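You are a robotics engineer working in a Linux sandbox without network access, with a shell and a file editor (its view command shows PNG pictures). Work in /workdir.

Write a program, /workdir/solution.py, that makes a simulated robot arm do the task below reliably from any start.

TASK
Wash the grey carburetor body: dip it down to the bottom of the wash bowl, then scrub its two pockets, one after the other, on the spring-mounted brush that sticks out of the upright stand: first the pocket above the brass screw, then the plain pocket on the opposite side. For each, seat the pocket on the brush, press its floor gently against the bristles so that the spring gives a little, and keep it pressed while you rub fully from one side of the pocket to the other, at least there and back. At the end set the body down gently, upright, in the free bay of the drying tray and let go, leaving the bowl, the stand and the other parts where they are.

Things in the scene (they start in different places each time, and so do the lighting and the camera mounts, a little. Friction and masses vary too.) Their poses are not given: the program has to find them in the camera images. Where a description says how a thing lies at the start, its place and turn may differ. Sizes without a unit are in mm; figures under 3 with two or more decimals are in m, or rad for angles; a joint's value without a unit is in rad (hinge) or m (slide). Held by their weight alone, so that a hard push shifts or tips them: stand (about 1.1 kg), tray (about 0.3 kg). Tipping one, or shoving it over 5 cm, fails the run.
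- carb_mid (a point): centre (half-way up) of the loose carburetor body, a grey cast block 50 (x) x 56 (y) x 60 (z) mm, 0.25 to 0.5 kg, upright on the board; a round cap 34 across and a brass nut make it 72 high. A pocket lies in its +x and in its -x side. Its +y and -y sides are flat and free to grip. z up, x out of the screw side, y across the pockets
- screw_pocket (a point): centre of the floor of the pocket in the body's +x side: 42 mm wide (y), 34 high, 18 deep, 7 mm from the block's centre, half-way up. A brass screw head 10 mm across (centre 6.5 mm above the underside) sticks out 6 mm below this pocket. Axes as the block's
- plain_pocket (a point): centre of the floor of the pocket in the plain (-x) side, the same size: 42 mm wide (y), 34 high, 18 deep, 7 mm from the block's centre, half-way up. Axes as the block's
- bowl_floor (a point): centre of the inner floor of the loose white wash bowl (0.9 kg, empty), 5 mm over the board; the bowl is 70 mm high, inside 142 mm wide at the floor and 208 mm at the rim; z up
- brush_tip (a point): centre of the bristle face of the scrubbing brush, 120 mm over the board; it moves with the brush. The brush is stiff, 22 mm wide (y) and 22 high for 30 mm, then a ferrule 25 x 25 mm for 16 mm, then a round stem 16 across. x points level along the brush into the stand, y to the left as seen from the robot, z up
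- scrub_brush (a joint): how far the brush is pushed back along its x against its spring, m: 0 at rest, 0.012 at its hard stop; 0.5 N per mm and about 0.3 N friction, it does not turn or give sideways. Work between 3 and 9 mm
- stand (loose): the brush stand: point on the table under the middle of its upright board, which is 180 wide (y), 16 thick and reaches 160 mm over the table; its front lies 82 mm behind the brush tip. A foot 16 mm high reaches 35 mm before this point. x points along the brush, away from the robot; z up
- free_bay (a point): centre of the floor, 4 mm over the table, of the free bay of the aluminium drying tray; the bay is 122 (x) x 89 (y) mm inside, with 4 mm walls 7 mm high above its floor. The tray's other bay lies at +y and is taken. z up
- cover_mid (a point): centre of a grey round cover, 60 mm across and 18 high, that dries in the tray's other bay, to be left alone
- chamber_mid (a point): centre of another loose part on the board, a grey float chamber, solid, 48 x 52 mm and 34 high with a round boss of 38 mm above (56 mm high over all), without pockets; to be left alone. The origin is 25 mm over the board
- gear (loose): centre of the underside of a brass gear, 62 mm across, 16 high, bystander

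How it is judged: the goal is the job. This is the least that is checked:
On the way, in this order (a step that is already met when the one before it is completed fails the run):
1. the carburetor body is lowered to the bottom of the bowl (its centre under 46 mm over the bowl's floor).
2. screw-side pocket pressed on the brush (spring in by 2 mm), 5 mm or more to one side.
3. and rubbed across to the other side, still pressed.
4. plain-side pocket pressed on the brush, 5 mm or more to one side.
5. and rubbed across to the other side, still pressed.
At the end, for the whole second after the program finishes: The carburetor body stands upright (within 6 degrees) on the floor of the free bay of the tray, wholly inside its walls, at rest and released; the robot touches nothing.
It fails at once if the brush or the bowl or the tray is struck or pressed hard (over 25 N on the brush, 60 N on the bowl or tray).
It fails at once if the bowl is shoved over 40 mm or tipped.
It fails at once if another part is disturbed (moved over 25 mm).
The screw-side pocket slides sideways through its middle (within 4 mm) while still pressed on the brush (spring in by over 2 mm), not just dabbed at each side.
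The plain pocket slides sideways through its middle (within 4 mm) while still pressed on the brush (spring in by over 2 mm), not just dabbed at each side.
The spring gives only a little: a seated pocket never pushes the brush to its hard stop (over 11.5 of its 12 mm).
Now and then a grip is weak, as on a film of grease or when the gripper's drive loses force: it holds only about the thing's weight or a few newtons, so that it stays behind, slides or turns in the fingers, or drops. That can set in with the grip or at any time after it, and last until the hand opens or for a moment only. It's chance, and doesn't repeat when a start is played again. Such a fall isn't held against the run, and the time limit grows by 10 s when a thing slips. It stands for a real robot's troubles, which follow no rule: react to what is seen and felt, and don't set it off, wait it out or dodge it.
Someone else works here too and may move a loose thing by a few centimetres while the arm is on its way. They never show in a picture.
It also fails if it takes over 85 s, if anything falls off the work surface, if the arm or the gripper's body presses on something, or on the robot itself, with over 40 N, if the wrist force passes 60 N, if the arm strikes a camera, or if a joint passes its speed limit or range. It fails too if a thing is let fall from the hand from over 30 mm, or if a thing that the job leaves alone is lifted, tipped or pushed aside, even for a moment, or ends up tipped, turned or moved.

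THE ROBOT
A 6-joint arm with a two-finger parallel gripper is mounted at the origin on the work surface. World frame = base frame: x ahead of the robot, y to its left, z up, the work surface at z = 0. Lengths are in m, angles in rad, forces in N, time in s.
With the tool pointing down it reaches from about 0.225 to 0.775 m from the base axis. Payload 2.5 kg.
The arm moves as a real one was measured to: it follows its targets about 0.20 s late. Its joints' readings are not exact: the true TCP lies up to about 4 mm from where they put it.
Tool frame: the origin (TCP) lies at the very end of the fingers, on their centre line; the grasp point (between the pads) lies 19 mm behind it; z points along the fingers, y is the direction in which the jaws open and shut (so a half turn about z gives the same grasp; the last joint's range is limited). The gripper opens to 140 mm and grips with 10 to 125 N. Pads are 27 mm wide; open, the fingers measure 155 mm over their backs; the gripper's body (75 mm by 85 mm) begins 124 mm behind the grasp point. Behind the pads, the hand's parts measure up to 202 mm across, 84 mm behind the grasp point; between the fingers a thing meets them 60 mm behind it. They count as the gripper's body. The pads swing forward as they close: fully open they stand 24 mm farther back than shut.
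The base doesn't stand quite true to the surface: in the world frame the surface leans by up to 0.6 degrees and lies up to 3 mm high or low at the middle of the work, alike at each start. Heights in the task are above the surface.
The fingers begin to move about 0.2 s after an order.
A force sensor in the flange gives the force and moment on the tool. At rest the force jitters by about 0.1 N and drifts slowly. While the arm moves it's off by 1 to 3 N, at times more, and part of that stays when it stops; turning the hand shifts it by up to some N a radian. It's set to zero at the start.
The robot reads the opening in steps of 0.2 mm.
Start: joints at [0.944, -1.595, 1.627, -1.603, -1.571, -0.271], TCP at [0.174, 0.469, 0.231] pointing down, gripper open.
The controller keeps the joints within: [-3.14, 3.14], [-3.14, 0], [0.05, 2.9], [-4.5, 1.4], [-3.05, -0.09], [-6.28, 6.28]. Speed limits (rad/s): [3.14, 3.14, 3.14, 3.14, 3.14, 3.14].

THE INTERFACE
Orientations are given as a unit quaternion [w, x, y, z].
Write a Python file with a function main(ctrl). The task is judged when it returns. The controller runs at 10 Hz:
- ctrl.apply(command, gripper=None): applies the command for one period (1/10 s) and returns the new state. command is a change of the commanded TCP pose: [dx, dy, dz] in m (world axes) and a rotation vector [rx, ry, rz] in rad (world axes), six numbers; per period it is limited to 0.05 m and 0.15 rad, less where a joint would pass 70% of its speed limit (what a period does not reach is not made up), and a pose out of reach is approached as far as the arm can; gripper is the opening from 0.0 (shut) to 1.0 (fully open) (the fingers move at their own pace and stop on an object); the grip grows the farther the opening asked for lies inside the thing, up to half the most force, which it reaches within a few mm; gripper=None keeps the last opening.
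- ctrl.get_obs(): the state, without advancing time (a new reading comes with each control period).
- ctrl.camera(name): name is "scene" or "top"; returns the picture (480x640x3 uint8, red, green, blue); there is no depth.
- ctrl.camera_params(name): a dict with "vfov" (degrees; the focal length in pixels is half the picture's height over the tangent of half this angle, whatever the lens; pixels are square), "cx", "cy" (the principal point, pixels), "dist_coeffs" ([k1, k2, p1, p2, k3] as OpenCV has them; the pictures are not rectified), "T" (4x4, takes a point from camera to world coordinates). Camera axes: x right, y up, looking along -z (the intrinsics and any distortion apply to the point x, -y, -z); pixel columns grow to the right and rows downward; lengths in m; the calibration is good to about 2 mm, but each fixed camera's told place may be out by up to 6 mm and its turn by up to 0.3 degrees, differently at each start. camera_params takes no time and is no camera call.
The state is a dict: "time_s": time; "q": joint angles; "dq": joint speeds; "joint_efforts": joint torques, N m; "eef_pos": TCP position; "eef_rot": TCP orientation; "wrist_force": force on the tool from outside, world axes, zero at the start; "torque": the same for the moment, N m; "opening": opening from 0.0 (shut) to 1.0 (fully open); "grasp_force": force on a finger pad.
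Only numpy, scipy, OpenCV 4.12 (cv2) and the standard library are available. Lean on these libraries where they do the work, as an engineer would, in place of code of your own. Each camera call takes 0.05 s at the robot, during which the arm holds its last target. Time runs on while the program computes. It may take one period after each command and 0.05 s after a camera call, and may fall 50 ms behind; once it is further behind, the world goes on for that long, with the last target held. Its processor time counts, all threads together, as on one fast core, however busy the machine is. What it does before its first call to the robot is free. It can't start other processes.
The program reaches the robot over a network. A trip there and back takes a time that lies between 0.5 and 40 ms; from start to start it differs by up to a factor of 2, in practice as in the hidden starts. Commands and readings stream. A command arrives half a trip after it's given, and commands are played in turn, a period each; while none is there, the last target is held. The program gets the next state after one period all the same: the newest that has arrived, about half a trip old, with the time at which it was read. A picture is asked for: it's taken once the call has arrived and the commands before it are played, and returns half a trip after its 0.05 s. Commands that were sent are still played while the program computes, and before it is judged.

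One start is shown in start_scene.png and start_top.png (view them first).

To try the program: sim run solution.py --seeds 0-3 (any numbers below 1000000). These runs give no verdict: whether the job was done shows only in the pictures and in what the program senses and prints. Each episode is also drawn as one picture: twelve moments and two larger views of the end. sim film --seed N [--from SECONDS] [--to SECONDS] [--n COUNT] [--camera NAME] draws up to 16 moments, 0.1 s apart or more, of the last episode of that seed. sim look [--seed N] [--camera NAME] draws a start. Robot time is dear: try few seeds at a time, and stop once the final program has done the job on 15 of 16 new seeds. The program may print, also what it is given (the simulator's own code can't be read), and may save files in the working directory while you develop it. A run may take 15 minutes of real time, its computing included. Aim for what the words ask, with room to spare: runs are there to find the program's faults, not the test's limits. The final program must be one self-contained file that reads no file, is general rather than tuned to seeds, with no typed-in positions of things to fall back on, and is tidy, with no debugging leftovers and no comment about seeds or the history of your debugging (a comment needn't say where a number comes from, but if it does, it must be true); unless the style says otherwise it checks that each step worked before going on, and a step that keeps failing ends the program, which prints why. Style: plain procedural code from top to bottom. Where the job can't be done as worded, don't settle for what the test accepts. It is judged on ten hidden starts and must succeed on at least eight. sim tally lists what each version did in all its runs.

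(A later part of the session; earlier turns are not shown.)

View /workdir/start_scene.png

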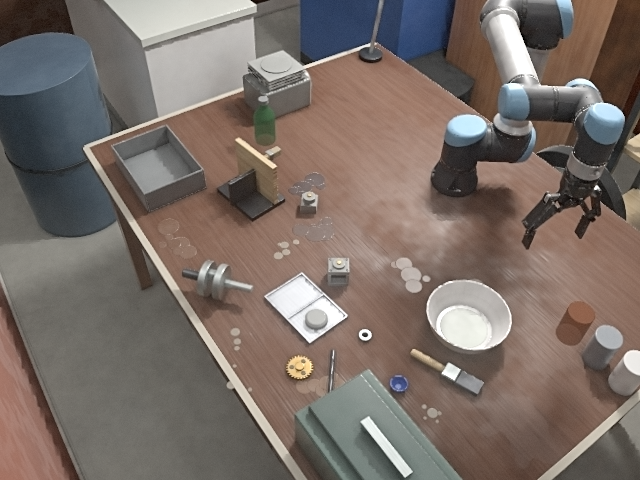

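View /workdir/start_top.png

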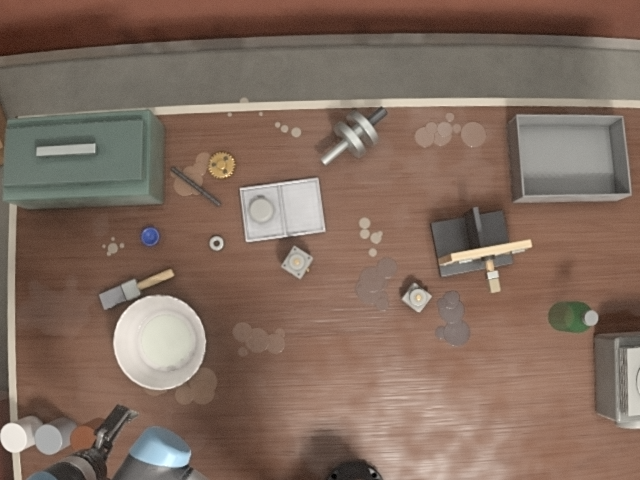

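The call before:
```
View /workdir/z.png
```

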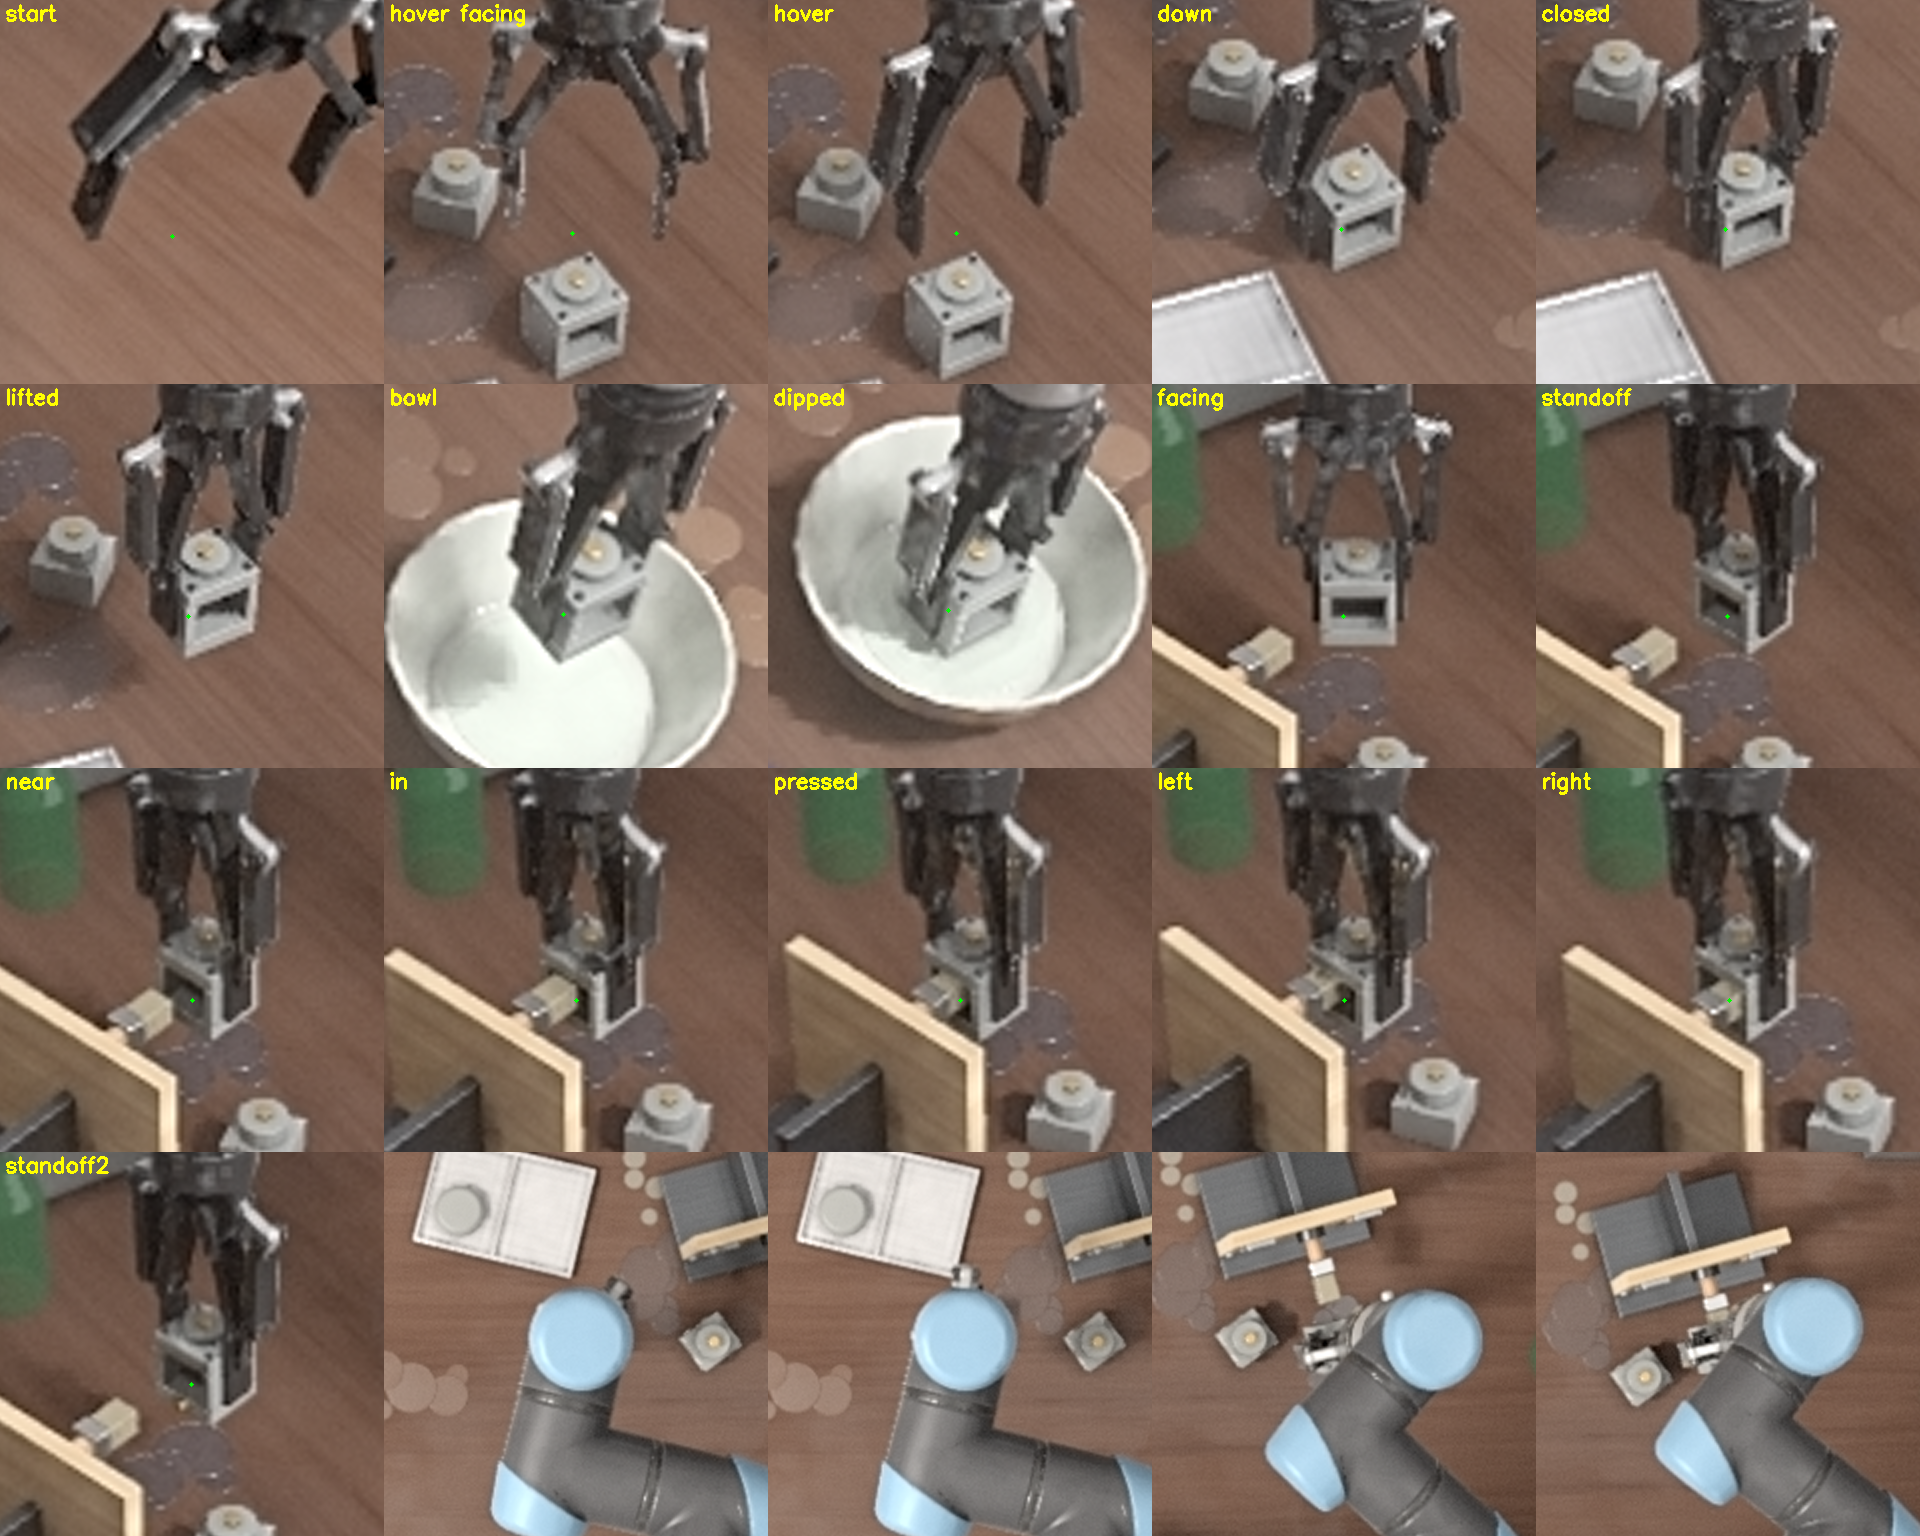

